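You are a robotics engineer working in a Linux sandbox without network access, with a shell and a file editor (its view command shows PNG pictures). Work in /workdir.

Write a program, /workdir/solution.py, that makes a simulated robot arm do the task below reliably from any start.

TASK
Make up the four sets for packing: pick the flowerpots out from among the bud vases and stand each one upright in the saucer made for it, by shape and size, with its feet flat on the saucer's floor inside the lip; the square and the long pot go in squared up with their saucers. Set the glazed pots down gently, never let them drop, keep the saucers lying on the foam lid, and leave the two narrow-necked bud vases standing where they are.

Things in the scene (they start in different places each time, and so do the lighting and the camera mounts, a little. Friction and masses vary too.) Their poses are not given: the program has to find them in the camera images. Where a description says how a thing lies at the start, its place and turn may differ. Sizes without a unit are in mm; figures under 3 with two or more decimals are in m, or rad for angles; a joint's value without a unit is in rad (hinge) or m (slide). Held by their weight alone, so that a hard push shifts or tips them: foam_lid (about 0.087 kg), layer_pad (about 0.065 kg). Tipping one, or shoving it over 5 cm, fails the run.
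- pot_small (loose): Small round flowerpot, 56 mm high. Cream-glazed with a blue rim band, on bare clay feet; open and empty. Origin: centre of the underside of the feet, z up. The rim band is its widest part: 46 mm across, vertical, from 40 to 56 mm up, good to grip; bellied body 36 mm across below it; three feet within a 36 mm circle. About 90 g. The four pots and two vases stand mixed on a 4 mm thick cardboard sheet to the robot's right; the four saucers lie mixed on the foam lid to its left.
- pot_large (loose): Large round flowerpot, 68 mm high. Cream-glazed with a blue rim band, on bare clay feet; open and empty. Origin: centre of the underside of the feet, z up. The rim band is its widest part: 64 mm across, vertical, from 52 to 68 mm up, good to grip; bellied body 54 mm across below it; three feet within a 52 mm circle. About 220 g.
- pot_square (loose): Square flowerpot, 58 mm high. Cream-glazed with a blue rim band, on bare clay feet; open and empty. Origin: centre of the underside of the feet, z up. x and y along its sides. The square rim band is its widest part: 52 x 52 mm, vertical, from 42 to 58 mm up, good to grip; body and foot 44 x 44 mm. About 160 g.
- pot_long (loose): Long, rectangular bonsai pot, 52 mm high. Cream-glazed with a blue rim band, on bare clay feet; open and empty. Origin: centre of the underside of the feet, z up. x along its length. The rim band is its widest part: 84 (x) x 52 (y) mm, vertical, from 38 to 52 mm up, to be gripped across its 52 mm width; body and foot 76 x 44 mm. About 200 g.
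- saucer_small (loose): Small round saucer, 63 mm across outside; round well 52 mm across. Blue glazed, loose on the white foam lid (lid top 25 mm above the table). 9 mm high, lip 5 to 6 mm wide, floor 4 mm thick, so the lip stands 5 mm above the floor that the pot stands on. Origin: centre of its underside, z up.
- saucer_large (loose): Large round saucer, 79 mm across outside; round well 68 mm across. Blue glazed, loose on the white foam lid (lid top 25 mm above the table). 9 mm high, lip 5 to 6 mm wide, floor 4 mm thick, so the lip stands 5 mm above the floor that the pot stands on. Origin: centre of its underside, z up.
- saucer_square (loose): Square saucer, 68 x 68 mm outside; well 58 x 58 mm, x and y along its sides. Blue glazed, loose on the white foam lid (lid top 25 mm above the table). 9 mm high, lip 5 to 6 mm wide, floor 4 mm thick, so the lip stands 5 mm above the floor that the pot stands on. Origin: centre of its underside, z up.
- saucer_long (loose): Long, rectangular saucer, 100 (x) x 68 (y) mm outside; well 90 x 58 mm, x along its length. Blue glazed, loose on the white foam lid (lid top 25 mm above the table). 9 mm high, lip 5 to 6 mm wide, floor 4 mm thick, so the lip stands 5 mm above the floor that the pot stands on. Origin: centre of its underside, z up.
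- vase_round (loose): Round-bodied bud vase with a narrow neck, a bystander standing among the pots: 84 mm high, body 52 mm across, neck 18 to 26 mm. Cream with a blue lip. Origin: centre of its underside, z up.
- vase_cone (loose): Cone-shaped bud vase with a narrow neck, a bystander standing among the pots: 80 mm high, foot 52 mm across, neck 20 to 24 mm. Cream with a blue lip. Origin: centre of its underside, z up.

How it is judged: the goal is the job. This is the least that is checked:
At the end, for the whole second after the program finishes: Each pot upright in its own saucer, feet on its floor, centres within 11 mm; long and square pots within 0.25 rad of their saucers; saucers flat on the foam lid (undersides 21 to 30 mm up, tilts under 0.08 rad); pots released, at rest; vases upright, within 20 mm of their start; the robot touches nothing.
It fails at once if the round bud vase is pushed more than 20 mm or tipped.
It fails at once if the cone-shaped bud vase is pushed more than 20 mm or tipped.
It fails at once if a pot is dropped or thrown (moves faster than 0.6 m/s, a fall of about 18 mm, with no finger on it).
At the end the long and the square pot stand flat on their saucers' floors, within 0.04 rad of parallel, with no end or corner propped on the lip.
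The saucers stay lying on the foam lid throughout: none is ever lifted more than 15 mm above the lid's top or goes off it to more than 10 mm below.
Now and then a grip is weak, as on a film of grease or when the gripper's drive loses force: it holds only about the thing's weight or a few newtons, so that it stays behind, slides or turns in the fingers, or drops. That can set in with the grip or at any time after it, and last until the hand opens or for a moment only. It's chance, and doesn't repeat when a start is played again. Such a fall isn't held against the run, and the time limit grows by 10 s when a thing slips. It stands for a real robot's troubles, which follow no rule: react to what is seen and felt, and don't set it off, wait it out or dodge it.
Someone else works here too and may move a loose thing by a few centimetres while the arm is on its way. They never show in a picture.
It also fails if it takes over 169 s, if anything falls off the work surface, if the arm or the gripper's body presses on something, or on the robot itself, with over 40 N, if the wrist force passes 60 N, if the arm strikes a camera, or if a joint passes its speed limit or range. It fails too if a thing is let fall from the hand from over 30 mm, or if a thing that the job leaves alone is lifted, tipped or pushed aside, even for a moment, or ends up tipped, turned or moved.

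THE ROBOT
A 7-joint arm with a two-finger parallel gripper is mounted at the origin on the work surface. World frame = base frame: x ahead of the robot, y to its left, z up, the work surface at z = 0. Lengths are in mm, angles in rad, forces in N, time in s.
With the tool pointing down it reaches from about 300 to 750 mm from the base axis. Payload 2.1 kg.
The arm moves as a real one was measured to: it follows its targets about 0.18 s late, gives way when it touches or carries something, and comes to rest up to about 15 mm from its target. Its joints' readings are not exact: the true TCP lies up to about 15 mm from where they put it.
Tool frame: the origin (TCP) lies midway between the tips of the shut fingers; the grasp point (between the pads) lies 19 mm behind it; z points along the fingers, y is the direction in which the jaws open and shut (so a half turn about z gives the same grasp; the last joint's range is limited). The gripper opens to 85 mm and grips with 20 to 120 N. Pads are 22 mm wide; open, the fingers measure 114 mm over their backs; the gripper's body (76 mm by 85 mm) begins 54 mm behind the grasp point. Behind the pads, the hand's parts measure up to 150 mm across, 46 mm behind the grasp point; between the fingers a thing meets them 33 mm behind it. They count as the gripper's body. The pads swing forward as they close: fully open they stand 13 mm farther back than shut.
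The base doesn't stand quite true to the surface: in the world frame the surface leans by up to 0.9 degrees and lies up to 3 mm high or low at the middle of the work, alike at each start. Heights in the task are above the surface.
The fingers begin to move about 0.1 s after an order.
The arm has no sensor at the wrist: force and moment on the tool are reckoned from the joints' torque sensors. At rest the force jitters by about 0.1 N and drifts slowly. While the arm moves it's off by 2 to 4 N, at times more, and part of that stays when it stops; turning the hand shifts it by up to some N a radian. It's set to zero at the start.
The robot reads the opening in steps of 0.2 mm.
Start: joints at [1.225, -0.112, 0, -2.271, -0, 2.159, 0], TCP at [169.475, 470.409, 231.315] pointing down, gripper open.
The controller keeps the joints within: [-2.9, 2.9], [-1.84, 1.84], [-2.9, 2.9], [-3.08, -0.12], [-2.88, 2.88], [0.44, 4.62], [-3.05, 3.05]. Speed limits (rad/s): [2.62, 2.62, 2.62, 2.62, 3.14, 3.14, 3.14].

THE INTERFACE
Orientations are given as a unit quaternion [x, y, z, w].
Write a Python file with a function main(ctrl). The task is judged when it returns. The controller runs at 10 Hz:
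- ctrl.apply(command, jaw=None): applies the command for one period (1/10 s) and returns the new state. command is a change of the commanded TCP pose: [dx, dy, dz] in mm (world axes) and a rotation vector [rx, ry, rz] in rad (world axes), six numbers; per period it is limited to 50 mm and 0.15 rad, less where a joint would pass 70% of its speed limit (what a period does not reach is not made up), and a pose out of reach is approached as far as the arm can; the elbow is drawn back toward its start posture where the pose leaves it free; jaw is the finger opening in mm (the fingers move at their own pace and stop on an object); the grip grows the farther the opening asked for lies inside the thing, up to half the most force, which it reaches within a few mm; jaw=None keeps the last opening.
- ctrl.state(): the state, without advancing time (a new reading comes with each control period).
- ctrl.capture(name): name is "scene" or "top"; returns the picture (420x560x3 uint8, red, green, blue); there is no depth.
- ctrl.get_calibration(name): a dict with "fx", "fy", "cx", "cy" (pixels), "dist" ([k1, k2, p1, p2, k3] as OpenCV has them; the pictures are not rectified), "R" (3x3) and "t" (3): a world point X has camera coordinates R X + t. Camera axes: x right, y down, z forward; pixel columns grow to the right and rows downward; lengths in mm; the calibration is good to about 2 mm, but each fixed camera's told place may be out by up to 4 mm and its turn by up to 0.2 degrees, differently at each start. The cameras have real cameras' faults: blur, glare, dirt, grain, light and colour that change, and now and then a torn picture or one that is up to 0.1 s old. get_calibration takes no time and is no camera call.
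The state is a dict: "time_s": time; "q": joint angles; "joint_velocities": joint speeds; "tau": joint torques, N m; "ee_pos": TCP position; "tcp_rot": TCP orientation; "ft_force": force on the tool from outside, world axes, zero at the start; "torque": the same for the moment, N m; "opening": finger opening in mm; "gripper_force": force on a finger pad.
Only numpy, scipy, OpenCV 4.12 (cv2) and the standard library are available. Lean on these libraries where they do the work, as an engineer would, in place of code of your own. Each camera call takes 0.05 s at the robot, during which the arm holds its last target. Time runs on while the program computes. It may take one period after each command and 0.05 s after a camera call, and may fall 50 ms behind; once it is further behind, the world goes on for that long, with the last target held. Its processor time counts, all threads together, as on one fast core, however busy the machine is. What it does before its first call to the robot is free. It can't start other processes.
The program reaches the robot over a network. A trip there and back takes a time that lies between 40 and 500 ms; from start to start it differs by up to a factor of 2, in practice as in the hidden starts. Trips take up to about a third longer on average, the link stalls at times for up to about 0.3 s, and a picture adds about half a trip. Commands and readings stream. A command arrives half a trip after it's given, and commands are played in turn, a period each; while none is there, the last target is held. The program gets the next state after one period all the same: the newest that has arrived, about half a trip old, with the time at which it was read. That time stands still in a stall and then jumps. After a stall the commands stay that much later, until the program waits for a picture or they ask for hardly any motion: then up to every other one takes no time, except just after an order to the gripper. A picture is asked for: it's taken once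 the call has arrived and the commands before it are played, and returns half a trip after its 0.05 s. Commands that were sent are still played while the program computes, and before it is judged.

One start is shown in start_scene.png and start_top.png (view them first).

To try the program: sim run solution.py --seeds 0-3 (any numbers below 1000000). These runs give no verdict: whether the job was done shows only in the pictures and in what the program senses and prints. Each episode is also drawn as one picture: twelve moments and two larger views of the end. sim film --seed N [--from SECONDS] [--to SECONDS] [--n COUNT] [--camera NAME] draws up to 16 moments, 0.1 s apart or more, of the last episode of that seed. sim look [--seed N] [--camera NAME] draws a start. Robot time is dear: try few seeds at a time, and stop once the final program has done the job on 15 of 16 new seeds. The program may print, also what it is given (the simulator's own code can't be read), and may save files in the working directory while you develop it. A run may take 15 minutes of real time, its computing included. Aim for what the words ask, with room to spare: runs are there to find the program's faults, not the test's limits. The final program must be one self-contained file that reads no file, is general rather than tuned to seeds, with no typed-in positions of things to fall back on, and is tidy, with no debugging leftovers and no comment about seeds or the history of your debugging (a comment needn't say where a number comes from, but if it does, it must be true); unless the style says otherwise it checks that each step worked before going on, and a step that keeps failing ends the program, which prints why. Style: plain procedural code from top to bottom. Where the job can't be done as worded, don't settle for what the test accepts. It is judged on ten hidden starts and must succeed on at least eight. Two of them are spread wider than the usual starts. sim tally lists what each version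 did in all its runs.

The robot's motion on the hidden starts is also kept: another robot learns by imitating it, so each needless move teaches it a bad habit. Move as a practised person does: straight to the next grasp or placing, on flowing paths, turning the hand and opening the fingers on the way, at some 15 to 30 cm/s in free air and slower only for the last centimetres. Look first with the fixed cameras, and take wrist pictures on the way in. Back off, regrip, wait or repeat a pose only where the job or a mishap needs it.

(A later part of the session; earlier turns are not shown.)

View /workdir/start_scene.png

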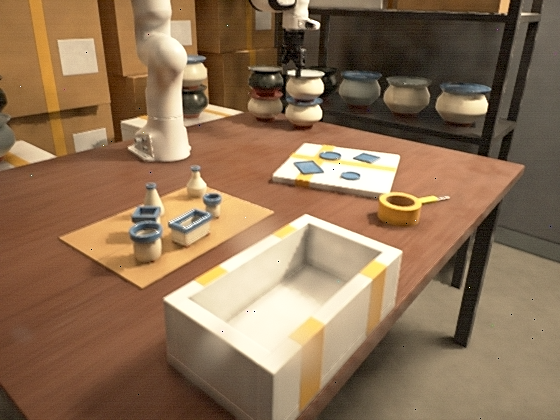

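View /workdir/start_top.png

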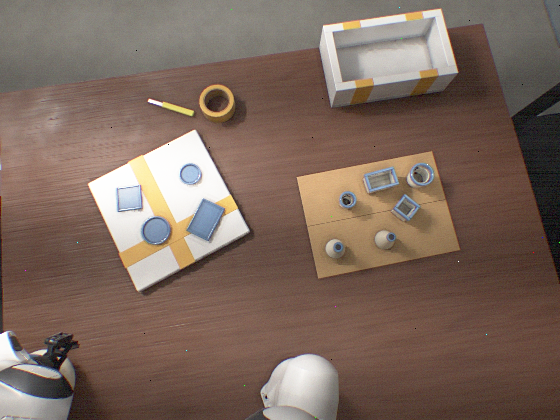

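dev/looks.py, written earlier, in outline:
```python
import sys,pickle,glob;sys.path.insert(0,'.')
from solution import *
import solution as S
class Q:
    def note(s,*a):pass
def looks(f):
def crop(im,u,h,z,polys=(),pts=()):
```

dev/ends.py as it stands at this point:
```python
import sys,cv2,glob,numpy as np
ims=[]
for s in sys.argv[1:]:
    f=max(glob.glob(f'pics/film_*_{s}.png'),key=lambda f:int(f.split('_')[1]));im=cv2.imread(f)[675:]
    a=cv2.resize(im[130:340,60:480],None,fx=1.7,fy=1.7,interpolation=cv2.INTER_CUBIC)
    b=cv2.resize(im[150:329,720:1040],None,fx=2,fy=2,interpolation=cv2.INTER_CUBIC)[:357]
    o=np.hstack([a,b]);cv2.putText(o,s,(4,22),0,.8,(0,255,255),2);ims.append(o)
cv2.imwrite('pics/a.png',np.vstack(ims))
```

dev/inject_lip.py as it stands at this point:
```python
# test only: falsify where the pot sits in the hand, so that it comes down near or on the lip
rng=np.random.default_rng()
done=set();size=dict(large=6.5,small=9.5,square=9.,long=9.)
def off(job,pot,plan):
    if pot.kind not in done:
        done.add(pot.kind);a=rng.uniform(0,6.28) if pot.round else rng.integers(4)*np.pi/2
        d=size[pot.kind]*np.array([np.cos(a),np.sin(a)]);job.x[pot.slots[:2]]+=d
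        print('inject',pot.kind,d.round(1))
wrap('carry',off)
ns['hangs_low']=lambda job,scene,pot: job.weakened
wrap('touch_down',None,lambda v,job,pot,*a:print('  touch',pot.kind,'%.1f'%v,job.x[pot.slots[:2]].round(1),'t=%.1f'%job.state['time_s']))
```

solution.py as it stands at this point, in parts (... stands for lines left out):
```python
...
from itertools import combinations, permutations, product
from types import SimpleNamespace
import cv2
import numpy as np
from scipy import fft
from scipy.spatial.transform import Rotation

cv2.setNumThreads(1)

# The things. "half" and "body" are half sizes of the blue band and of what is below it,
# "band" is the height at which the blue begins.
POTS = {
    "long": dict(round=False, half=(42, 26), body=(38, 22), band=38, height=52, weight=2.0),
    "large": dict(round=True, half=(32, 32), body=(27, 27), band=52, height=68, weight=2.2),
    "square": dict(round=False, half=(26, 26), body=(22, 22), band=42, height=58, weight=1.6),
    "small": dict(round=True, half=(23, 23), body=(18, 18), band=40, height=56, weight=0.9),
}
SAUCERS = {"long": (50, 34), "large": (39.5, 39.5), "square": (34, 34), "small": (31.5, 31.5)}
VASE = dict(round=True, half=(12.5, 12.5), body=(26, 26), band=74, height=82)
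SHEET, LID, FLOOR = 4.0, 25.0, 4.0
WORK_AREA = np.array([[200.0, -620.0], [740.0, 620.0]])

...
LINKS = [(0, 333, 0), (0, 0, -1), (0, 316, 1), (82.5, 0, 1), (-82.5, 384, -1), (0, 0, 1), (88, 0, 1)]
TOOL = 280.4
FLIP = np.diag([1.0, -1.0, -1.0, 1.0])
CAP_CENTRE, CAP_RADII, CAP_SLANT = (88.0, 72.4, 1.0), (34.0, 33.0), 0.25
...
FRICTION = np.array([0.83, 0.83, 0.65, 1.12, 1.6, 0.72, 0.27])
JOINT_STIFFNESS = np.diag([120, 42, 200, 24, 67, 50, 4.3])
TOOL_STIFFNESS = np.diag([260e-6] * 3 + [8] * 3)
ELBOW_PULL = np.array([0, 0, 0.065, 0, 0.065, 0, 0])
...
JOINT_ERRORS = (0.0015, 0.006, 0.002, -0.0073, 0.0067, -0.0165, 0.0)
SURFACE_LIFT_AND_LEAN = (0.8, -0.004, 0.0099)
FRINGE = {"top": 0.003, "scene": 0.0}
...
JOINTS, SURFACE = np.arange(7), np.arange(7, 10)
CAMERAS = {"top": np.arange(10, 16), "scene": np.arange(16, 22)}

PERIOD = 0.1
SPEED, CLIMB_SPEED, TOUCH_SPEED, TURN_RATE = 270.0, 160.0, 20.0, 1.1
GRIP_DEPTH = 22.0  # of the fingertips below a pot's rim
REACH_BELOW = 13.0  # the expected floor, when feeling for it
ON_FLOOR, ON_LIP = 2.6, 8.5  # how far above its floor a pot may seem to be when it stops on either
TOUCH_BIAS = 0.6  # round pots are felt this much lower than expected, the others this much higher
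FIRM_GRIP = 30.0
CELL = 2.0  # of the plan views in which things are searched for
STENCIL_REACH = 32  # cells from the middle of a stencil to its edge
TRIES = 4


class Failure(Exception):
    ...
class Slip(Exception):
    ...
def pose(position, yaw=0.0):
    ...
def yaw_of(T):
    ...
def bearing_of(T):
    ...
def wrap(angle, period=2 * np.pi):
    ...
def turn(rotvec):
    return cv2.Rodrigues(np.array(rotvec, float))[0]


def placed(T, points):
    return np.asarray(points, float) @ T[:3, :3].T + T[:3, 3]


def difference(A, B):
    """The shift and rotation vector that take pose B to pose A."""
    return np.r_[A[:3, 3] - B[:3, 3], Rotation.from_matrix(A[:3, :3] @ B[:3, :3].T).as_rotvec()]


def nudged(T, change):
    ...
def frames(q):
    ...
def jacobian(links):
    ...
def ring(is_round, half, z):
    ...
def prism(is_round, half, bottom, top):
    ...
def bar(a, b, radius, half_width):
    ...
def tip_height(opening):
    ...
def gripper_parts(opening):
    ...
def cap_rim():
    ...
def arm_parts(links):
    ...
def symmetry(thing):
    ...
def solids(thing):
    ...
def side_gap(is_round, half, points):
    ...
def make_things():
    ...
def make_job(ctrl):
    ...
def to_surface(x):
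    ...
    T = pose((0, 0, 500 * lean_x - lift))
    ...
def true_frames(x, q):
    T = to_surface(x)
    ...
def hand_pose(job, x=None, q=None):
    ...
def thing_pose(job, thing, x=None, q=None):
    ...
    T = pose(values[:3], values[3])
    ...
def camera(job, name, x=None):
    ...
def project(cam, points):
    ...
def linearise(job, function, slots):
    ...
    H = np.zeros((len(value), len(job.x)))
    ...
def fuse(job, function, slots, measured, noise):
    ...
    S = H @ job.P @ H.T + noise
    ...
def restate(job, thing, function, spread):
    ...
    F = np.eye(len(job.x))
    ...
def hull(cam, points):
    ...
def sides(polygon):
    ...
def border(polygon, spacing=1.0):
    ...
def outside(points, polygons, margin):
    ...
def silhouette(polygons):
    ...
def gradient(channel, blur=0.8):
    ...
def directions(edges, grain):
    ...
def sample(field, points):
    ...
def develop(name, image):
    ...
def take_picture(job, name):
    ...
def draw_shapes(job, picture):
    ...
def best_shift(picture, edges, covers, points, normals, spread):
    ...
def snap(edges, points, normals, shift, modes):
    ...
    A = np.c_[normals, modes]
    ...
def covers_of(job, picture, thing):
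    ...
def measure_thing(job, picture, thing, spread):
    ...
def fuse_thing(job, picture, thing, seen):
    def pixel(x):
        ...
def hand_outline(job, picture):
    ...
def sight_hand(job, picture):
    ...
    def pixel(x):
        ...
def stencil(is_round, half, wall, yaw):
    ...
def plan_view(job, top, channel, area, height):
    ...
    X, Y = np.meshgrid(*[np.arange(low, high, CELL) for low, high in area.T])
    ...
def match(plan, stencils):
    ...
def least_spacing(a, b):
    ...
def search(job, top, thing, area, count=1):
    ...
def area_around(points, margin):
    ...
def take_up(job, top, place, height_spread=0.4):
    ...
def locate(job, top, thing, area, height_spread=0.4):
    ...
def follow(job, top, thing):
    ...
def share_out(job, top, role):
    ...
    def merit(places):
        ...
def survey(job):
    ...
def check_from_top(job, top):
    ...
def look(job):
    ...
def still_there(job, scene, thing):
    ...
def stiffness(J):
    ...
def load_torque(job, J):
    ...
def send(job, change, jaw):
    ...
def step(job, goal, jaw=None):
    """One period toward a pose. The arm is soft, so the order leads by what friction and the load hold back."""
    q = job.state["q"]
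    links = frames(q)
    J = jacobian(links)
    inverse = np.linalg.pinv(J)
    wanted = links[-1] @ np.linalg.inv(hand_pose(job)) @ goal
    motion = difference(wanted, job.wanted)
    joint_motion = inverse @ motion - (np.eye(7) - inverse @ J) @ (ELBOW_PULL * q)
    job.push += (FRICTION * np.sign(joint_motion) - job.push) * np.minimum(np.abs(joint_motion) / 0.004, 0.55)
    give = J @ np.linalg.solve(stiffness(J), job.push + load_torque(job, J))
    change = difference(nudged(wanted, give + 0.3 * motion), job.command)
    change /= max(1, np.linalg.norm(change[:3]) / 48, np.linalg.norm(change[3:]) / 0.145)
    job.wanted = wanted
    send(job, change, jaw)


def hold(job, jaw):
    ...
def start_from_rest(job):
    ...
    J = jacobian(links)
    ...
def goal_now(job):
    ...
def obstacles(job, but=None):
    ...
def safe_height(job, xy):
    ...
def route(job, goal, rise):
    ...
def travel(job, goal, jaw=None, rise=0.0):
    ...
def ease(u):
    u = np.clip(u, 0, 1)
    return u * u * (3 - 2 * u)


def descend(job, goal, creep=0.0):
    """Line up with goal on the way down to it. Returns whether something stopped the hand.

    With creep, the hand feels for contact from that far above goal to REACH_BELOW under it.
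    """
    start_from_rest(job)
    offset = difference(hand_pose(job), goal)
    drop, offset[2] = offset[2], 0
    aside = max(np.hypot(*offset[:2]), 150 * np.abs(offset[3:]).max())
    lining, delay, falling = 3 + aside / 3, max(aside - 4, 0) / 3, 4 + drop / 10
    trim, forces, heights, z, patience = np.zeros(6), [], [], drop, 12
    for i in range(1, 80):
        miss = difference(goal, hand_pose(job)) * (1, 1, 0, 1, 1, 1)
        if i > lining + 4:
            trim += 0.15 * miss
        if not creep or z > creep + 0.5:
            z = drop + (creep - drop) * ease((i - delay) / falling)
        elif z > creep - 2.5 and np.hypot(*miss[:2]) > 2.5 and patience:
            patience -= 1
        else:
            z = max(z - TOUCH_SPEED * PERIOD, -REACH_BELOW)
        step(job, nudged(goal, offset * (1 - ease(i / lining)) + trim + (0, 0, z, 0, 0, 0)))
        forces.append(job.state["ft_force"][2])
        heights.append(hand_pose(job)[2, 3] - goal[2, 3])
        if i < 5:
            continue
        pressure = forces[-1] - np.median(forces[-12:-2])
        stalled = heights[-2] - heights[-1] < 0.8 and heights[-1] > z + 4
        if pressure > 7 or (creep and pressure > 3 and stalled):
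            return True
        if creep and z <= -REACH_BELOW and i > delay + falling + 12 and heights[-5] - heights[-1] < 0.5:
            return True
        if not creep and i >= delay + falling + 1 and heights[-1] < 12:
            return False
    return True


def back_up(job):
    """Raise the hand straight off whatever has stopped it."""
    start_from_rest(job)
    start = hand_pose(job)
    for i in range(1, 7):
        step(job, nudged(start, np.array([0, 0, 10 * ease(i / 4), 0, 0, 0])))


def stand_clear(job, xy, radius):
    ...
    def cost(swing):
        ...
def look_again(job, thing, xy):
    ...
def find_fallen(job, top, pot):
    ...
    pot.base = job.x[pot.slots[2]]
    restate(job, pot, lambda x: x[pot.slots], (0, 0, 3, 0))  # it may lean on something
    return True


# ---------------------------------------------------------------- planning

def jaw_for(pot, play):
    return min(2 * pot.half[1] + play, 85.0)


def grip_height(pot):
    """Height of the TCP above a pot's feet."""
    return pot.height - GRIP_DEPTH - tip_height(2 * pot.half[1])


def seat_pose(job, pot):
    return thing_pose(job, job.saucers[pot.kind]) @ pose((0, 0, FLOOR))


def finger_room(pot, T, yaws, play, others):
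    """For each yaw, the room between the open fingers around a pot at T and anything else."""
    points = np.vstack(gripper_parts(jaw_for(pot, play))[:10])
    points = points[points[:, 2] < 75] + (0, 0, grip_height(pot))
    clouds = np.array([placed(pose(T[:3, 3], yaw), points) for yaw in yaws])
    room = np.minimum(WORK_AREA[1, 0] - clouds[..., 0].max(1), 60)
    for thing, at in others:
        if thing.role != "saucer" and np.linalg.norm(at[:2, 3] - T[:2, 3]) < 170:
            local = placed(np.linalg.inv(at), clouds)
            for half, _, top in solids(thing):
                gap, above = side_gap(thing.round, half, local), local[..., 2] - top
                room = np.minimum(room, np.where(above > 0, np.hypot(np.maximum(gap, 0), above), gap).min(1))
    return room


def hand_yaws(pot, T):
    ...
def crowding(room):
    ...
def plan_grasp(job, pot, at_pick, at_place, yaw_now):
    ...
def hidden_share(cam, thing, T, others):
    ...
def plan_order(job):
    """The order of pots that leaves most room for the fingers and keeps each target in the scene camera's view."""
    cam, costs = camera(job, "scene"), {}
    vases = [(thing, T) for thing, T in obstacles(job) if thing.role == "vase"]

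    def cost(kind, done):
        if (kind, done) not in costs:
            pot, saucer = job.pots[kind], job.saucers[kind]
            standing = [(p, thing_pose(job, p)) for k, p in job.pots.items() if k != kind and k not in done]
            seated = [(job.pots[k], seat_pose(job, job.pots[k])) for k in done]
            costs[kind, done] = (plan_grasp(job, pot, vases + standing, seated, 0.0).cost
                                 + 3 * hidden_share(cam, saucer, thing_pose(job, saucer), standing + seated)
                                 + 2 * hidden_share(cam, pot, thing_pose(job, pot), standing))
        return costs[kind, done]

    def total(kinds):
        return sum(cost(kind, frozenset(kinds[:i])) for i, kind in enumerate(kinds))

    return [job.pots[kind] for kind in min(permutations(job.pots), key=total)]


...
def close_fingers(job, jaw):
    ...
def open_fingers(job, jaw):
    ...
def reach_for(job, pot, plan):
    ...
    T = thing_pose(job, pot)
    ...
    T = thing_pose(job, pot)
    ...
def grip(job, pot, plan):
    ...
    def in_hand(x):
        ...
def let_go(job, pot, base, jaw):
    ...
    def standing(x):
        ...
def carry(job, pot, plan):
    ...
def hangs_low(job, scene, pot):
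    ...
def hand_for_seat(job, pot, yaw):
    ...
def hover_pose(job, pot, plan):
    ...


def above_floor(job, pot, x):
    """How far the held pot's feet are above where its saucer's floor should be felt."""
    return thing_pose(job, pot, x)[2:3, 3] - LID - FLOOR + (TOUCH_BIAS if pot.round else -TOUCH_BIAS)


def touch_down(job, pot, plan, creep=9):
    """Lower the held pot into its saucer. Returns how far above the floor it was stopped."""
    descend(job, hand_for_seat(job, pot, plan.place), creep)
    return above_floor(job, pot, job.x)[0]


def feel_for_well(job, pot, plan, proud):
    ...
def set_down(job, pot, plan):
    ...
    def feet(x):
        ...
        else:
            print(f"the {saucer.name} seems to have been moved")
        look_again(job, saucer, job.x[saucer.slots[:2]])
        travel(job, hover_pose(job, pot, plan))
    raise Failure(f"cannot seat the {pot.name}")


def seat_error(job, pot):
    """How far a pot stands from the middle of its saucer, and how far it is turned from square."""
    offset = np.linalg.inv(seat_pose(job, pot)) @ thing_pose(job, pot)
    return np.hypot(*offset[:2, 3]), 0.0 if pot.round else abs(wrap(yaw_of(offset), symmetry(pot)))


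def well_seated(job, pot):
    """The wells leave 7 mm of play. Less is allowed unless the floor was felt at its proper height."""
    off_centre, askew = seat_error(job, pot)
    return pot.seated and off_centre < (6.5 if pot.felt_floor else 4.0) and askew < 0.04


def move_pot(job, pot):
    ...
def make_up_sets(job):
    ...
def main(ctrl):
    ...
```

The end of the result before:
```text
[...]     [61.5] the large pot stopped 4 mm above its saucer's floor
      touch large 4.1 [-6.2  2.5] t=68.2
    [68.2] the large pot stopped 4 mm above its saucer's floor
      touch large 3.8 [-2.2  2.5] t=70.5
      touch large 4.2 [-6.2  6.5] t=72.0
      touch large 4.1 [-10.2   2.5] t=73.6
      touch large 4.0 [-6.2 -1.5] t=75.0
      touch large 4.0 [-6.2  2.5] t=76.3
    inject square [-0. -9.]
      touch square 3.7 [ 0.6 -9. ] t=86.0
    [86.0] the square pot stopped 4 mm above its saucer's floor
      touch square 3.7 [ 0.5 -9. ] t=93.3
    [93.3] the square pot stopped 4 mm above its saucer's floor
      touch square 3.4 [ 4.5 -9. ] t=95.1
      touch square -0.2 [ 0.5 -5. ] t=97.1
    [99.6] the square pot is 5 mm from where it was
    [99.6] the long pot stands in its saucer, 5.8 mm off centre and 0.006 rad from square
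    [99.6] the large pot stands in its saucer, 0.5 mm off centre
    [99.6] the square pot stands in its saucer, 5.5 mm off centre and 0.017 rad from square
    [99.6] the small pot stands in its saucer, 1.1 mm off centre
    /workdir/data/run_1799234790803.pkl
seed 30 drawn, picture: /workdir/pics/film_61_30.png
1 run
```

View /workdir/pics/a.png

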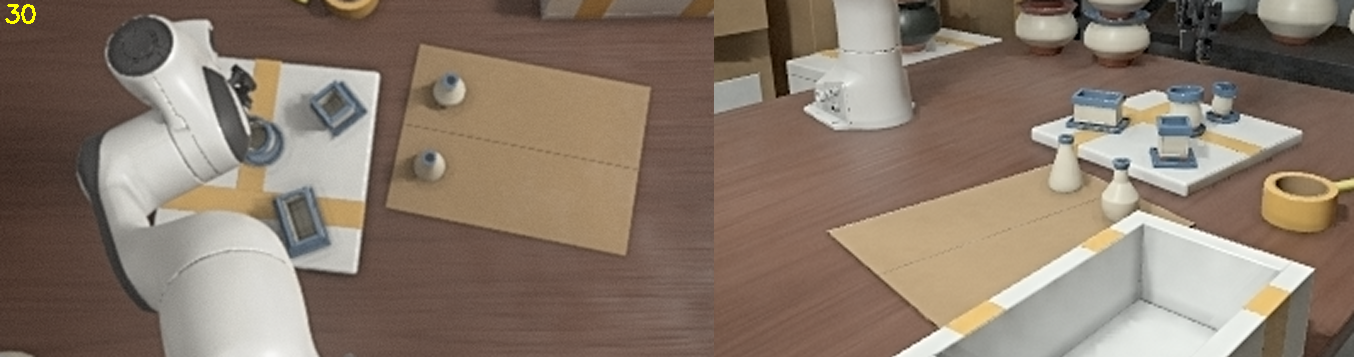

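```bash
cd /workdir && OMP_NUM_THREADS=1 python - <<'E'
import sys;sys.path.insert(0,'dev')
from looks import *
f=sorted(glob.glob('data/run_*'))[-1];L=pickle.load(open(f,'rb'))
for i,e in enumerate(L):
    if e[0]=='note' and e[1]=='job': job=SimpleNamespace(**e[2])
    if e[0] in('apply','state'): s=e[-1]
    if e[0]=='note' and e[1]=='touch':
        p=job.holding;x=job.x.copy()
        inj=dict(long=(0,9),small=(9.5,.4),large=(-6,2.5),square=(0,-9))[p.kind];x[p.slots[:2]]-=inj
        T=thing_pose(job,p,x,s['q']);d=T[:3,3]-seat_pose(job,p)[:3,3]
        print(p.kind,'%.1f'%s['time_s'],'true-ish offset',d.round(1),'|%.1f|'%np.hypot(*d[:2]),'miss',(-e[4][:2]).round(1),'handyaw %.2f'%yaw_of(hand_pose(job,x,s['q'])))
LL=looks(f);ims=[];row=[]
for kind in('small','large'):
    held=[k for k,(job,p) in enumerate(LL) if job.holding and job.holding.kind==kind and 'scene' in p]
    after=[k for k,(job,p) in enumerate(LL) if job.pots[kind].seated and 'scene' in p and 'top' in p and not job.holding]
    for k,n in [(held[0],'scene'),(held[-1],'scene'),(after[0],'scene'),(after[0],'top')]:
        job,p=LL[k];sa=job.saucers[kind];pic=p[n]
        u=project(camera(job,n),thing_pose(job,sa)[:3,3]+(0,0,40 if n=='scene' else 30));ims.append(crop(pic.image,u,24,9))
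sheet(ims,4)
E
```

View /workdir/pics/b.png

```text
long 11.1 true-ish offset [ 3.5 -8.3  4.8] |9.0| miss [0.1 0.6] handyaw 0.33
long 16.7 true-ish offset [  3.1 -10.3   4.7] |10.7| miss [ 0.2 -2. ] handyaw 0.33
long 18.7 true-ish offset [ -0.9 -10.9   4.5] |10.9| miss [-0.  -1.3] handyaw 0.34
long 19.9 true-ish offset [  1.  -12.7   4.5] |12.8| miss [-3.3 -0.8] handyaw 0.33
long 21.7 true-ish offset [ 7.1 -7.5  4.7] |10.4| miss [ 0.5 -0.6] handyaw 0.34
long 23.8 true-ish offset [ 2.4 -4.7  0.8] |5.3| miss [ 0.8 -0.3] handyaw 0.33
small 35.0 true-ish offset [-7.8 -3.5  4.2] |8.6| miss [ 0.6 -0.5] handyaw 0.26
small 41.2 true-ish offset [-8.4 -2.6  4. ] |8.8| miss [ 0.5 -0.2] handyaw 0.26
small 43.1 true-ish offset [-12.1  -5.1   4. ] |13.1| miss [ 0.7 -1.7] handyaw 0.26
small 45.1 true-ish offset [-7.7 -7.9  4. ] |11.1| miss [ 0.2 -1.6] handyaw 0.25
small 47.1 true-ish offset [-4.6 -3.3  3.9] |5.7| miss [ 0.5 -1.9] handyaw 0.26
small 48.6 true-ish offset [-6.3  0.6  3.8] |6.4| miss [ 3.6 -0.9] handyaw 0.25
small 50.1 true-ish offset [-11.5  -4.1   3.9] |12.2| miss [-2.6 -1.7] handyaw 0.25
large 61.5 true-ish offset [ 7.1 -0.8  3.5] |7.2| miss [0.7 0.1] handyaw 0.26
large 68.2 true-ish offset [ 7.2 -0.3  3.5] |7.2| miss [0.7 0.4] handyaw 0.26
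large 70.5 true-ish offset [ 2.5 -2.4  3.2] |3.5| miss [-0.2 -0.6] handyaw 0.26
large 72.0 true-ish offset [ 6.5 -5.8  3.6] |8.7| miss [-0.9 -1.1] handyaw 0.25
large 73.6 true-ish offset [10.9 -1.2  3.4] |10.9| miss [ 0.5 -1.5] handyaw 0.26
large 75.0 true-ish offset [9.6 1.5 3.3] |9.7| miss [ 4.1 -1.7] handyaw 0.26
large 76.3 true-ish offset [ 5.3 -0.3  3.3] |5.3| miss [-1.2  0.5] handyaw 0.25
square 86.0 true-ish offset [-6.8  6.6  4.3] |9.5| miss [-1.2 -0.5] handyaw 0.67
square 93.3 true-ish offset [-6.   7.8  4.3] |9.9| miss [-0.5  0.8] handyaw 0.67
square 95.1 true-ish offset [-9.8  4.1  4. ] |10.6| miss [-1.  -0.5] handyaw 0.67
square 97.1 true-ish offset [-3.9  3.9  0.4] |5.5| miss [-0.7 -0. ] handyaw 0.67
```

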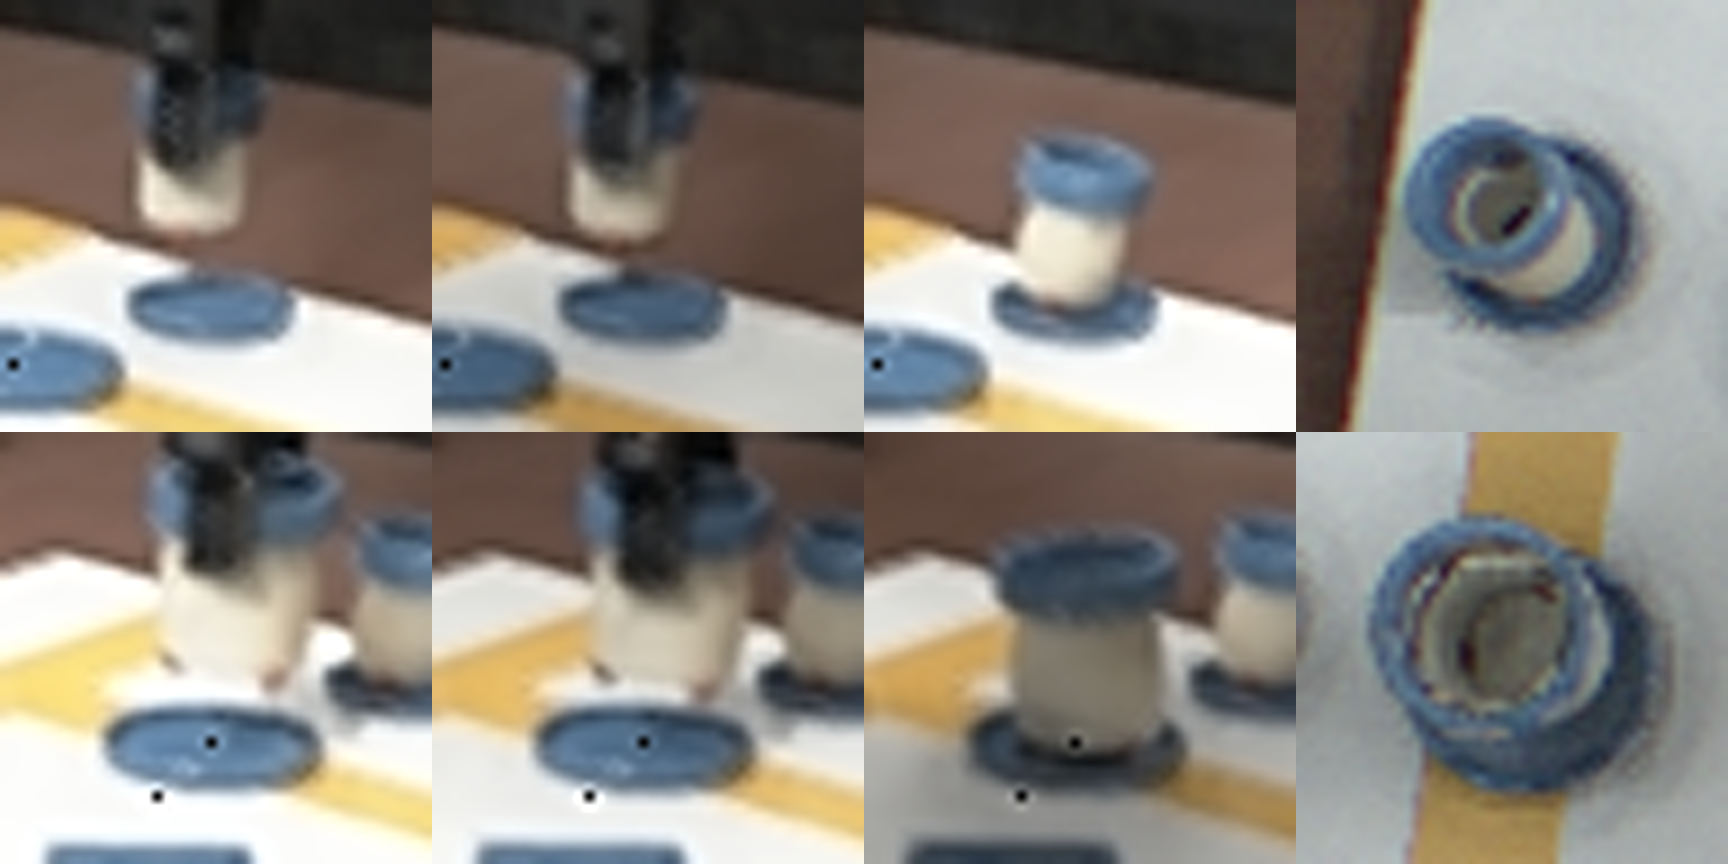

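```bash
cd /workdir && python - <<'E'
s=open('solution.py').read()
def rep(old,new):
    global s
    assert s.count(old)==1,old
    s=s.replace(old,new)
rep('''# The things. "half" and "body" are half sizes of the blue band and of what is below it,
# "band" is the height at which the blue begins.''','''# The things. "half" and "body" are half sizes of the blue band and of what is below it, "band" is the
# height at which the blue begins, and "play" is how far off centre a pot still clears its saucer's lip.''')
rep('height=52, weight=2.0)','height=52, weight=2.0, play=7)')
rep('height=68, weight=2.2)','height=68, weight=2.2, play=3)')
rep('height=58, weight=1.6)','height=58, weight=1.6, play=7)')
rep('height=56, weight=0.9)','height=56, weight=0.9, play=5)')
rep('''ON_FLOOR, ON_LIP = 2.6, 8.5  # how far above its floor a pot may seem to be when it stops on either
''','''ON_FLOOR = 2.3  # half the step that is felt between a saucer's floor and its lip
''')
rep('''    With creep, the hand feels for contact from that far above goal to REACH_BELOW under it.
''','''    With creep, the held pot is lined up that far above goal, and feels for contact down to REACH_BELOW under it.
''')
rep('np.hypot(*miss[:2]) > 2.5 and patience','np.hypot(*miss[:2]) > min(job.holding.play / 2, 2.5) and patience')
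rep('''    for i in range(1, 7):
        step(job, nudged(start, np.array([0, 0, 10 * ease(i / 4), 0, 0, 0])))''','''    for i in range(1, 8):
        step(job, nudged(start, np.array([0, 0, 12 * ease(i / 4), 0, 0, 0])))''')
rep('''    """The order of pots that leaves most room for the fingers and keeps each target in the scene camera's view."""
''','''    """The order of pots that leaves most room for the fingers and keeps each target in the scene camera's view.

    The first placing is the least exact, so it had better not be a round pot, which has little play.
    """
''')
rep('''costs[kind, done] = (plan_grasp(job, pot, vases + standing, seated, 0.0).cost
''','''costs[kind, done] = (plan_grasp(job, pot, vases + standing, seated, 0.0).cost + (pot.round and not done)
''')
a=s.index('def touch_down(');b=s.index('def seat_error(')
s=s[:a]+'''def touch_down(job, pot, plan, creep):
    """Lower the held pot into its saucer. Returns how far above the floor it was stopped."""
    descend(job, hand_for_seat(job, pot, plan.place), creep)
    return above_floor(job, pot, job.x)[0]


def feel_for_well(job, pot, plan, first):
    """After a high stop, try the pot to each side until both lip and floor are felt. True if it ends on the floor."""
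    def step_up(aside):
        back_up(job)
        job.x[pot.slots[:2]] = middle + aside
        return touch_down(job, pot, plan, first + 8) - first

    middle = job.x[pot.slots[:2]]
    for angle in np.radians([0, 120, 240, 60, 180, 300]):
        rise = step_up((pot.play + 1.5) * np.array([np.cos(angle), np.sin(angle)]))
        if rise < -ON_FLOOR:
            return True
        if rise > ON_FLOOR:  # this is the lip, so the first stop was the floor
            return step_up(0) < ON_FLOOR
    job.x[pot.slots[:2]] = middle
    return False


def seat(job, pot, plan, scene):
    """Lower the held pot until its feet are on its saucer's floor. False if they cannot be got there."""
    def feet(x):
        return above_floor(job, pot, x)

    slots = np.r_[JOINTS, SURFACE, pot.slots]
    H = linearise(job, feet, slots)[1]
    low = hangs_low(job, scene, pot) or H @ job.P @ H.T > 3.0 ** 2
    proud = touch_down(job, pot, plan, 18 if low else 9)
    height_known = not (low or job.weakened)
    pot.felt_floor = abs(proud) < ON_FLOOR
    if pot.felt_floor and height_known:
        fuse(job, feet, slots, 0.0, np.eye(1) * 0.7 ** 2)
    # A pot that has slid down in the fingers stops high anyway. A round one has too little play to trust that.
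    if proud > ON_FLOOR and (height_known or pot.round and job.state["gripper_force"] > FIRM_GRIP):
        print(f"the {pot.name} stopped {proud:.0f} mm high: feeling for its saucer's floor")
        pot.felt_floor = feel_for_well(job, pot, plan, proud)
        return pot.felt_floor
    return True


def set_down(job, pot, plan):
    """From above its saucer, stand the held pot in it and let go."""
    saucer = job.saucers[pot.kind]
    for _ in range(TRIES):
        scene = look(job)
        if not still_there(job, scene, saucer):
            print(f"the {saucer.name} seems to have been moved")
        elif seat(job, pot, plan, scene):
            let_go(job, pot, LID + FLOOR, jaw_for(pot, 18))
            pot.seated = True
            return
        else:
            back_up(job)
        look_again(job, saucer, job.x[saucer.slots[:2]])
        travel(job, hover_pose(job, pot, plan))
    raise Failure(f"cannot seat the {pot.name}")


'''+s[b:]
rep('"""The wells leave 7 mm of play. Less is allowed unless the floor was felt at its proper height."""','"""Whether a pot is in its saucer. It must be nearer the middle if the floor was not felt for certain."""')
s=s.replace('def seat(job','def lower_in(job').replace('elif seat(job','elif lower_in(job')
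# "play" already names the fingers' spare opening
rep('''def jaw_for(pot, play):
    return min(2 * pot.half[1] + play, 85.0)''','''def jaw_for(pot, spare):
    return min(2 * pot.half[1] + spare, 85.0)''')
rep('def finger_room(pot, T, yaws, play, others):','def finger_room(pot, T, yaws, spare, others):')
rep('gripper_parts(jaw_for(pot, play))','gripper_parts(jaw_for(pot, spare))')
open('solution.py','w').write(s)
E
python -m pyflakes solution.py; awk 'length>120{print FNR": "length}' solution.py
sed -i 's/size=dict(large=6.5,small=9.5,square=9.,long=9.)/size=dict(large=4.5,small=6.5,square=8.5,long=0.)/' dev/inject_lip.py
cp dev/inject_lip.py dev/inject.py; sim run dev/run.py --seeds 31-32; rm dev/inject.py
cat > dev/zoom.py <<'E'
import sys,cv2,glob,numpy as np
ims=[]
for s in sys.argv[1:]:
    f=max(glob.glob(f'pics/film_*_{s}.png'),key=lambda f:int(f.split('_')[1]));im=cv2.imread(f)[675:]
    o=cv2.resize(im[158:238,865:1030],None,fx=5,fy=5,interpolation=cv2.INTER_CUBIC);cv2.putText(o,s,(4,24),0,.9,(0,255,255),2);ims.append(o)
ims+=[ims[0]*0]*(len(ims)%2)
cv2.imwrite('pics/b.png',np.vstack([np.hstack(ims[i:i+2]) for i in range(0,len(ims),2)]))
E
python dev/zoom.py 31 32 30 118
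```

View /workdir/pics/b.png

```text
seed 31: ran (75.56 s, 0.79 s of it while the program computed)
  peaks (forces smoothed over 0.04 s; joint_speed as a share of its limit): {'wrist_N': 11.14, 'joint_speed': 0.33}
  printed:
    inject long [-0.  0.]
      touch long 0.2 [0.2 0. ] t=14.0
    inject large [ 3.  -3.3]
      touch large 4.9 [ 2.4 -3.3] t=26.3
    [26.3] the large pot stopped 5 mm high: feeling for its saucer's floor
      touch large 5.3 [ 6.9 -3.3] t=29.0
      touch large 0.6 [0.2 0.6] t=32.0
    inject square [8.5 0. ]
      touch square 4.1 [8.5 0. ] t=43.9
    [43.9] the square pot stopped 4 mm high: feeling for its saucer's floor
      touch square 4.3 [17.  0.] t=46.3
      touch square 4.2 [4.3 7.4] t=48.9
      touch square 4.3 [ 4.3 -7.4] t=51.3
      touch square 4.2 [12.8  7.4] t=55.0
      touch square 0.4 [0. 0.] t=57.8
    inject small [-6.   2.5]
      touch small 5.5 [-7.   2.5] t=68.8
    [68.8] the small pot stopped 6 mm high: feeling for its saucer's floor
      touch small 0.7 [-0.5  2.5] t=71.5
    [74.1] the long pot stands in its saucer, 0.4 mm off centre and 0.008 rad from square
    [74.1] the large pot stands in its saucer, 1.3 mm off centre
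    [74.1] the square pot stands in its saucer, 1.1 mm off centre and 0.005 rad from square
    [74.1] the small pot stands in its saucer, 2.1 mm off centre
    /workdir/data/run_1799235117502.pkl
seed 32: ran (70.01 s, 0.83 s of it while the program computed)
  peaks (forces smoothed over 0.04 s; joint_speed as a share of its limit): {'wrist_N': 12.94, 'joint_speed': 0.31}
  printed:
    inject long [-0.  0.]
      touch long 1.7 [2.1 0. ] t=12.3
    inject large [ 3.4 -2.9]
      touch large 5.6 [ 4.4 -2.9] t=22.1
    [22.1] the large pot stopped 6 mm high: feeling for its saucer's floor
      touch large 5.5 [ 8.9 -2.9] t=23.6
      touch large 5.5 [2.1 1. ] t=25.1
      touch large 0.8 [ 2.1 -6.8] t=26.7
    [30.9] the large pot is 7 mm from where it was
    inject small [-6.5 -0.7]
    [32.6] the grip on the small pot is weak
      touch small 5.7 [-10.1   0. ] t=39.4
    [39.4] the small pot stopped 6 mm high: feeling for its saucer's floor
      touch small 0.8 [-3.6  0. ] t=42.4
    inject square [8.5 0. ]
      touch square 4.3 [9. 0.] t=53.5
    [53.5] the square pot stopped 4 mm high: feeling for its saucer's floor
      touch square 4.4 [17.5  0. ] t=55.8
      touch square 4.3 [4.8 7.4] t=58.0
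      touch square 4.4 [ 4.8 -7.4] t=60.5
      touch square 4.5 [13.3  7.4] t=63.3
      touch square 0.6 [0.5 0. ] t=65.9
    [68.6] the long pot stands in its saucer, 2.5 mm off centre and 0.002 rad from square
    [68.6] the large pot stands in its saucer, 4.2 mm off centre
    [68.6] the square pot stands in its saucer, 0.3 mm off centre and 0.002 rad from square
    [68.6] the small pot stands in its saucer, 0.9 mm off centre
    /workdir/data/run_1799235126437.pkl
seed 31 drawn, picture: /workdir/pics/film_63_31.png
seed 32 drawn, picture: /workdir/pics/film_63_32.png
2 run
```

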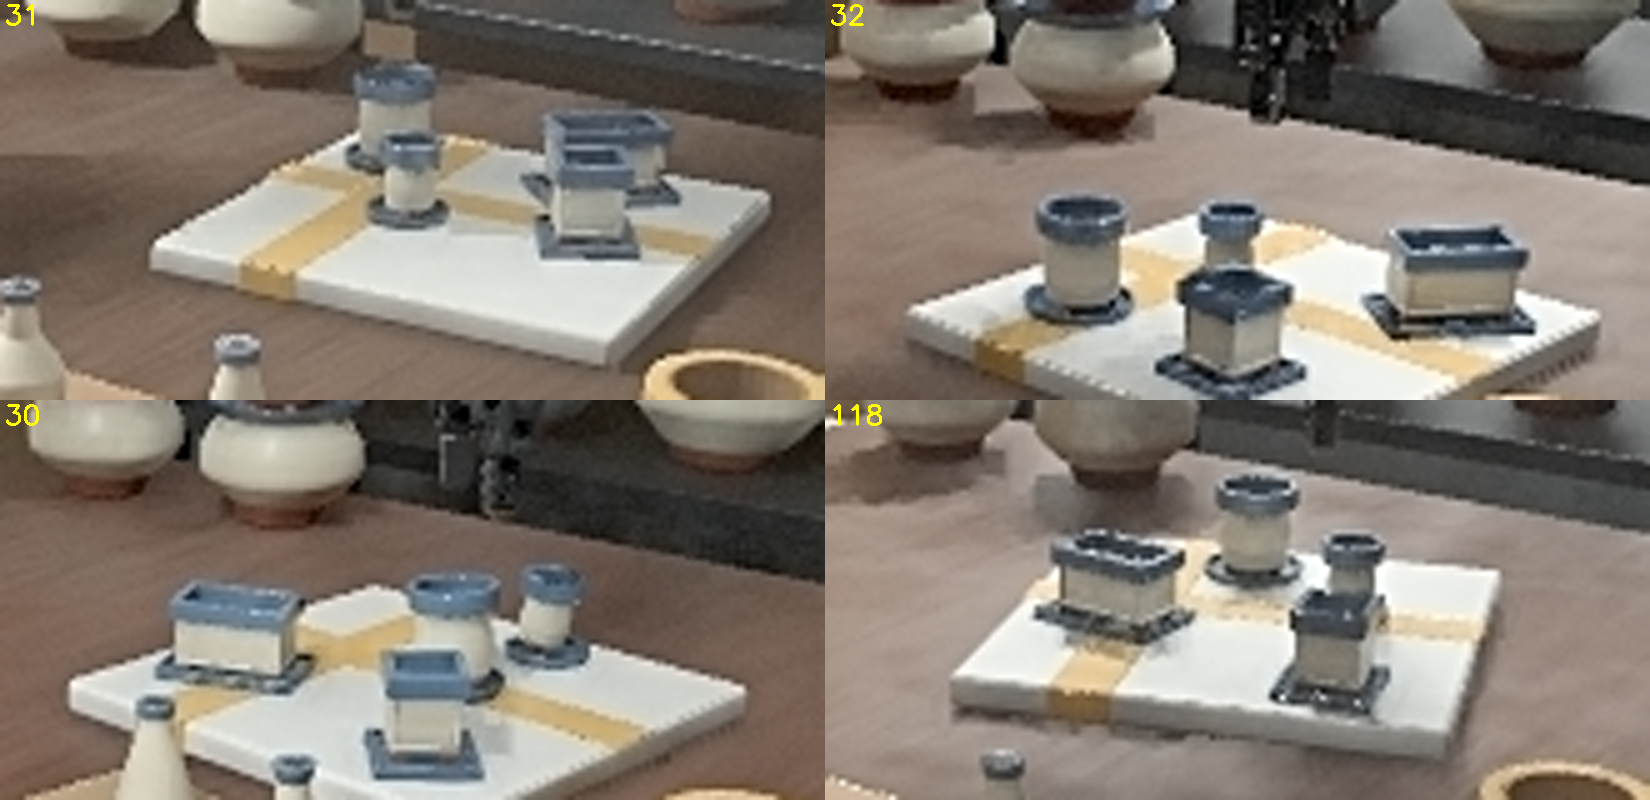

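```bash
cd /workdir && OMP_NUM_THREADS=1 python - <<'E'
import sys;sys.path.insert(0,'dev')
from looks import *
for f in sorted(glob.glob('data/run_*'))[-2:]:
  L=pickle.load(open(f,'rb'));print(f)
  for i,e in enumerate(L):
    if e[0]=='note' and e[1]=='job': job=SimpleNamespace(**e[2])
    if e[0] in('apply','state'): s=e[-1]
    if e[0]=='note' and e[1]=='touch':
        p=job.holding;x=job.x.copy();x[p.slots[:2]]=0
        T=thing_pose(job,p,x,s['q']);d=T[:3,3]-seat_pose(job,p)[:3,3]
        print(p.kind,'%.1f'%s['time_s'],'hand-seat',d.round(1),'miss',(-e[4][:2]).round(1),'creep %.1f'%e[3])
for e in L:
    if e[0]=='apply' and 21.8<e[-1]['time_s']<27.2: s=e[-1];print('%.1f'%s['time_s'],s['ee_pos'].round(1),'%.1f'%s['ft_force'][2],e[1][:3].round(1))
E
```

```text
data/run_1799235117502.pkl
long 14.0 hand-seat [-0.2  0.4  0.7] miss [-0.  -0.2] creep 9.0
large 26.3 hand-seat [-3.4  0.3  4.3] miss [ 0.7 -0.2] creep 9.0
large 29.0 hand-seat [-7.7 -3.3  4.7] miss [-0.5 -0.7] creep 12.9
large 32.0 hand-seat [-0.2  0.2 -0. ] miss [-0.4  0.9] creep 12.9
square 43.9 hand-seat [-6.1 -4.5  4.8] miss [1.  0.1] creep 9.0
square 46.3 hand-seat [-14.8  -9.8   4.9] miss [-0.6 -0.5] creep 12.1
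square 48.9 hand-seat [  1.1 -10.1   4.9] miss [ 0.5 -1.6] creep 12.1
square 51.3 hand-seat [-7.8  5.1  5. ] miss [-0.1  1.2] creep 12.1
square 55.0 hand-seat [ -8.8 -13.7   4.9] miss [-2.1 -0.7] creep 12.1
square 57.8 hand-seat [-0.8  1.6  1.1] miss [-0.8  1.5] creep 12.1
small 68.8 hand-seat [8.8 1.3 4.9] miss [1.3 0. ] creep 9.0
small 71.5 hand-seat [ 0.6 -2.7  0. ] miss [-1.2 -0.8] creep 13.5
data/run_1799235126437.pkl
long 12.3 hand-seat [-0.9 -2.3  2.1] miss [0.1 0.3] creep 9.0
large 22.1 hand-seat [-4.9 -1.   4.8] miss [0.2 0.5] creep 9.0
large 23.6 hand-seat [-6.7 -4.   4.8] miss [1.6 0.7] creep 13.6
large 25.1 hand-seat [-2.6 -3.5  4.8] miss [-2.  -0.8] creep 13.6
large 26.7 hand-seat [-3.3  2.5  0. ] miss [ 2.9 -0.4] creep 13.6
small 39.4 hand-seat [7.8 7.1 5. ] miss [ 0.9 -0.3] creep 9.0
small 42.4 hand-seat [1.9 2.3 0.1] miss [-0.5 -0.6] creep 13.7
square 53.5 hand-seat [-8.   2.1  5.1] miss [0.7 0. ] creep 9.0
square 55.8 hand-seat [-17.5   3.2   5.2] miss [-0.6 -0.7] creep 12.3
square 58.0 hand-seat [-6.5 -8.3  5.1] miss [-0.3 -2.1] creep 12.3
square 60.5 hand-seat [-2.9  9.3  5.2] miss [-0.1  1. ] creep 12.3
square 63.3 hand-seat [-15.1  -5.9   5.2] miss [-0.7 -1.6] creep 12.3
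square 65.9 hand-seat [-1.  -0.7  1.3] miss [-0.7 -0.8] creep 12.3
21.8 [455.8 142.1  82.9] -1.6 [ 0.1 -0.1 -2.1]
21.9 [455.9 142.   82.6] -1.6 [ 0.  -0.1 -2. ]
22.0 [455.4 141.8  81.3] -1.6 [ 0.  -0.1 -2. ]
22.1 [455.8 142.1  80.9] 2.2 [ 0.1 -0.  -2. ]
22.2 [455.8 142.1  80.9] 3.6 [-3.8 -0.1 12.1]
22.3 [455.9 142.2  80.8] 5.2 [-0.6  0.5  9.4]
22.4 [456.  142.3  80.7] 6.6 [0.4 0.4 6.3]
22.5 [456.  142.4  80.7] 6.8 [0.1 0.2 2.2]
22.6 [456.3 142.3  81.2] -1.1 [-0.   0.1 -0.6]
22.7 [456.3 142.   82.1] -2.8 [0. 0. 0.]
22.8 [456.  141.5  84.5] -3.3 [0.1 0.1 0. ]
22.9 [456.  141.1  87.8] -3.0 [  2.    0.3 -10.9]
23.0 [456.1 141.1  90.1] -3.5 [-0.5 -0.9 -5.9]
23.1 [456.2 141.1  91. ] -3.3 [-0.8 -0.9 -3.8]
23.2 [456.1 141.1  91. ] -3.2 [-0.5 -0.5 -2.8]
23.3 [455.3 140.5  89.7] -2.5 [ 0.2  0.1 -2.3]
23.4 [454.1 139.7  86.1] -2.0 [ 0.2 -0.1 -2.2]
23.5 [453.2 139.   82.1] -1.9 [-0.  -0.1 -2.1]
23.6 [454.  139.1  80.8] 6.3 [-0.  -0.1 -2. ]
23.7 [454.  139.2  80.8] 5.9 [-3.8 -1.2 13.3]
23.8 [454.  139.2  80.8] 6.6 [-0.4  0.   9.9]
23.9 [454.1 139.3  80.8] 8.3 [0.6 0.2 6.6]
24.0 [454.1 139.3  80.8] 8.7 [0.2 0.1 2.3]
24.1 [454.4 139.3  81.2] -0.1 [ 0.   0.  -0.6]
24.2 [454.5 139.1  81.7] -2.8 [0. 0. 0.]
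24.3 [454.2 138.7  83.7] -3.8 [0.1 0.  0. ]
24.4 [454.1 138.4  87. ] -3.5 [  8.1   2.5 -10.3]
24.5 [454.3 138.4  89.9] -3.7 [ 5.   1.5 -5.3]
24.6 [454.4 138.5  90.8] -3.4 [ 3.3  1.  -3.4]
24.7 [454.4 138.5  90.8] -3.3 [ 2.2  0.7 -2.7]
24.8 [454.  138.2  89.6] -2.4 [ 0.8  0.3 -2.4]
24.9 [453.9 138.1  86.3] -2.1 [-1.1 -0.4 -2.4]
25.0 [455.1 138.4  81.6] -2.2 [-1.  -0.4 -2.4]
25.1 [458.  139.7  80.9] 1.1 [-1.  -0.4 -2.3]
25.2 [460.1 140.2  79. ] -2.0 [-4.6 -1.6 13.8]
25.3 [460.5 140.3  76.2] -0.3 [-1.9 -0.7  9.9]
25.4 [461.4 140.8  76.2] 5.4 [-0.9 -0.3  6.4]
25.5 [461.4 140.9  76.2] 2.4 [-0.3 -0.1  2.3]
25.6 [461.3 140.9  76.5] -3.0 [ 0.  -0.  -0.6]
25.7 [460.9 140.6  78.1] -3.7 [0. 0. 0.]
25.8 [460.6 140.2  82.9] -3.6 [ 0.2  0.1 -0. ]
25.9 [460.7 140.   87.5] -2.9 [  2.    2.3 -11.7]
26.0 [461.  140.   90.8] -3.0 [-1.5  2.3 -6.3]
26.1 [461.  140.   91.9] -2.8 [-2.1  2.  -4. ]
26.2 [460.9 140.1  91.9] -2.7 [-1.7  1.6 -2.9]
26.3 [460.8 140.2  91.7] -2.4 [-1.   1.  -2.4]
26.4 [459.  141.8  85.8] -1.6 [ 0.1 -0.2 -2.2]
26.5 [457.5 143.4  80.8] -0.4 [ 0.1 -0.4 -2.1]
26.6 [456.9 144.6  77.4] -0.7 [ 0.  -0.3 -2. ]
26.7 [457.3 145.8  76.2] 4.6 [ 0.  -0.2 -2. ]
26.8 [457.4 145.9  76.2] 5.3 [ 3.8 -2.8 12.2]
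26.9 [457.4 145.9  76.1] 7.5 [0. 0. 0.]
27.0 [457.4 145.9  76.1] 10.0 [0. 0. 0.]
27.1 [457.4 145.9  76.1] 7.5 [0. 0. 0.]
```

```bash
cd /workdir && python - <<'E'
s=open('solution.py').read()
def rep(old,new):
    global s
    assert s.count(old)==1,old
    s=s.replace(old,new)
rep('''    for i in range(1, 8):
        step(job, nudged(start, np.array([0, 0, 12 * ease(i / 4), 0, 0, 0])))''','''    for i in range(1, 16):
        step(job, nudged(start, np.array([0, 0, 12 * ease(i / 4), 0, 0, 0])))
        if hand_pose(job)[2, 3] > start[2, 3] + 7:
            return''')
rep('''    drop, offset[2] = offset[2], 0
''','''    drop, offset[2] = max(offset[2], creep + 1), 0
''')
open('solution.py','w').write(s)
E
cat > dev/inject_lip.py <<'E'
# test only: push the round pots onto the lip, or pretend that a pot hangs 6 mm low
rng=np.random.default_rng()
done=set();size=dict(large=5.,small=7.)
def off(job,pot,plan):
    if pot.kind not in done:
        done.add(pot.kind)
        if pot.round:
            a=rng.uniform(0,6.28);d=size[pot.kind]*np.array([np.cos(a),np.sin(a)]);job.x[pot.slots[:2]]+=d;print('inject',pot.kind,d.round(1))
        elif pot.kind=='square': job.x[pot.slots[2]]+=5;print('inject low')
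wrap('carry',off)
ns['hangs_low']=lambda job,scene,pot: job.weakened
wrap('touch_down',None,lambda v,job,pot,plan,c:print('  touch',pot.kind,'%.1f'%v,job.x[pot.slots[:2]].round(1),'miss',ns['difference'](ns['hand_pose'](job),ns['hand_for_seat'](job,pot,plan.place))[:2].round(1),'t=%.1f'%job.state['time_s']))
E
cp dev/inject_lip.py dev/inject.py; sim run dev/run.py --seeds 32-33; rm dev/inject.py; python dev/zoom.py 32 33
```

View /workdir/pics/b.png

```text
seed 32: ran (64.57 s, 0.61 s of it while the program computed)
  peaks (forces smoothed over 0.04 s; joint_speed as a share of its limit): {'wrist_N': 13.08, 'joint_speed': 0.31}
  printed:
      touch long 1.1 [1.4 0. ] miss [-0.2  0. ] t=12.1
    inject large [-2.4 -4.4]
      touch large 5.7 [-1.5 -4.4] miss [0.4 0.7] t=21.9
    [21.9] the large pot stopped 6 mm high: feeling for its saucer's floor
      touch large 5.6 [ 3.  -4.4] miss [-3.1 -0.2] t=25.4
      touch large 5.7 [-3.7 -0.5] miss [1.5 0.8] t=28.4
      touch large 5.8 [-3.7 -8.3] miss [-1.7 -0.7] t=31.9
      touch large 0.9 [ 0.8 -0.5] miss [1.1 0.2] t=34.6
    inject small [ 2.3 -6.6]
    [40.1] the grip on the small pot is weak
    [42.4] the grip on the small pot is weak
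      touch small 1.1 [-3.4  0. ] miss [ 0.2 -0.1] t=49.9
    inject low
      touch square 5.2 [0.4 0. ] miss [0.9 0.1] t=60.6
    [63.2] the long pot stands in its saucer, 2.5 mm off centre and 0.001 rad from square
    [63.2] the large pot stands in its saucer, 1.1 mm off centre
    [63.2] the square pot stands in its saucer, 1.0 mm off centre and 0.000 rad from square
    [63.2] the small pot stands in its saucer, 2.2 mm off centre
    /workdir/data/run_1799235366964.pkl
seed 33: ran (84.63 s, 0.72 s of it while the program computed)
  peaks (forces smoothed over 0.04 s; joint_speed as a share of its limit): {'wrist_N': 15.23, 'joint_speed': 0.27}
  printed:
      touch long 0.1 [1.7 0. ] miss [ 0.  -0.2] t=11.6
    inject large [-0.8  4.9]
      touch large 5.0 [-0.   4.9] miss [ 0.6 -0.1] t=20.9
    [20.9] the large pot stopped 5 mm high: feeling for its saucer's floor
      touch large 5.0 [4.5 4.9] miss [-0.5 -1.1] t=23.0
      touch large 5.1 [-2.3  8.8] miss [0.5 0.8] t=26.1
      touch large 5.0 [-2.3  1. ] miss [ 0.  -0.8] t=28.4
      touch large 5.1 [2.2 8.8] miss [-1.5 -1.2] t=31.1
      touch large 5.0 [-4.5  4.9] miss [ 0.4 -0.3] t=34.2
      touch large 0.2 [2.2 1. ] miss [-0.2  0.9] t=36.8
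    inject low
      touch square 5.3 [1.7 0. ] miss [ 0.4 -0.2] t=46.8
    [46.8] the square pot stopped 5 mm high: feeling for its saucer's floor
      touch square 5.3 [10.2  0. ] miss [-0.  -1.6] t=49.4
      touch square 9.0 [-2.6  7.4] miss [ 0.9 -1.1] t=51.9
      touch square 5.4 [1.7 0. ] miss [ 1.2 -0.3] t=54.8
    inject small [-3.4  6.1]
      touch small 5.0 [-3.6  6.1] miss [ 1.1 -0.2] t=66.2
    [66.2] the small pot stopped 5 mm high: feeling for its saucer's floor
      touch small 4.8 [2.9 6.1] miss [-1.1 -0.9] t=68.3
      touch small 5.0 [-6.9 11.7] miss [-0.3  0.7] t=70.9
      touch small 4.9 [-6.9  0.5] miss [-0.7 -0.1] t=73.1
      touch small 4.9 [-0.4 11.7] miss [-1.2 -2. ] t=75.6
      touch small 5.0 [-10.1   6.1] miss [ 1.  -0.8] t=78.1
      touch small 0.1 [-0.4  0.5] miss [-0.3  0.8] t=80.7
    [83.2] the long pot stands in its saucer, 0.9 mm off centre and 0.005 rad from square
    [83.2] the large pot stands in its saucer, 2.1 mm off centre
    [83.2] the square pot stands in its saucer, 2.8 mm off centre and 0.003 rad from square
    [83.2] the small pot stands in its saucer, 0.5 mm off centre
    /workdir/data/run_1799235377968.pkl
seed 32 drawn, picture: /workdir/pics/film_65_32.png
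seed 33 drawn, picture: /workdir/pics/film_65_33.png
2 run
```

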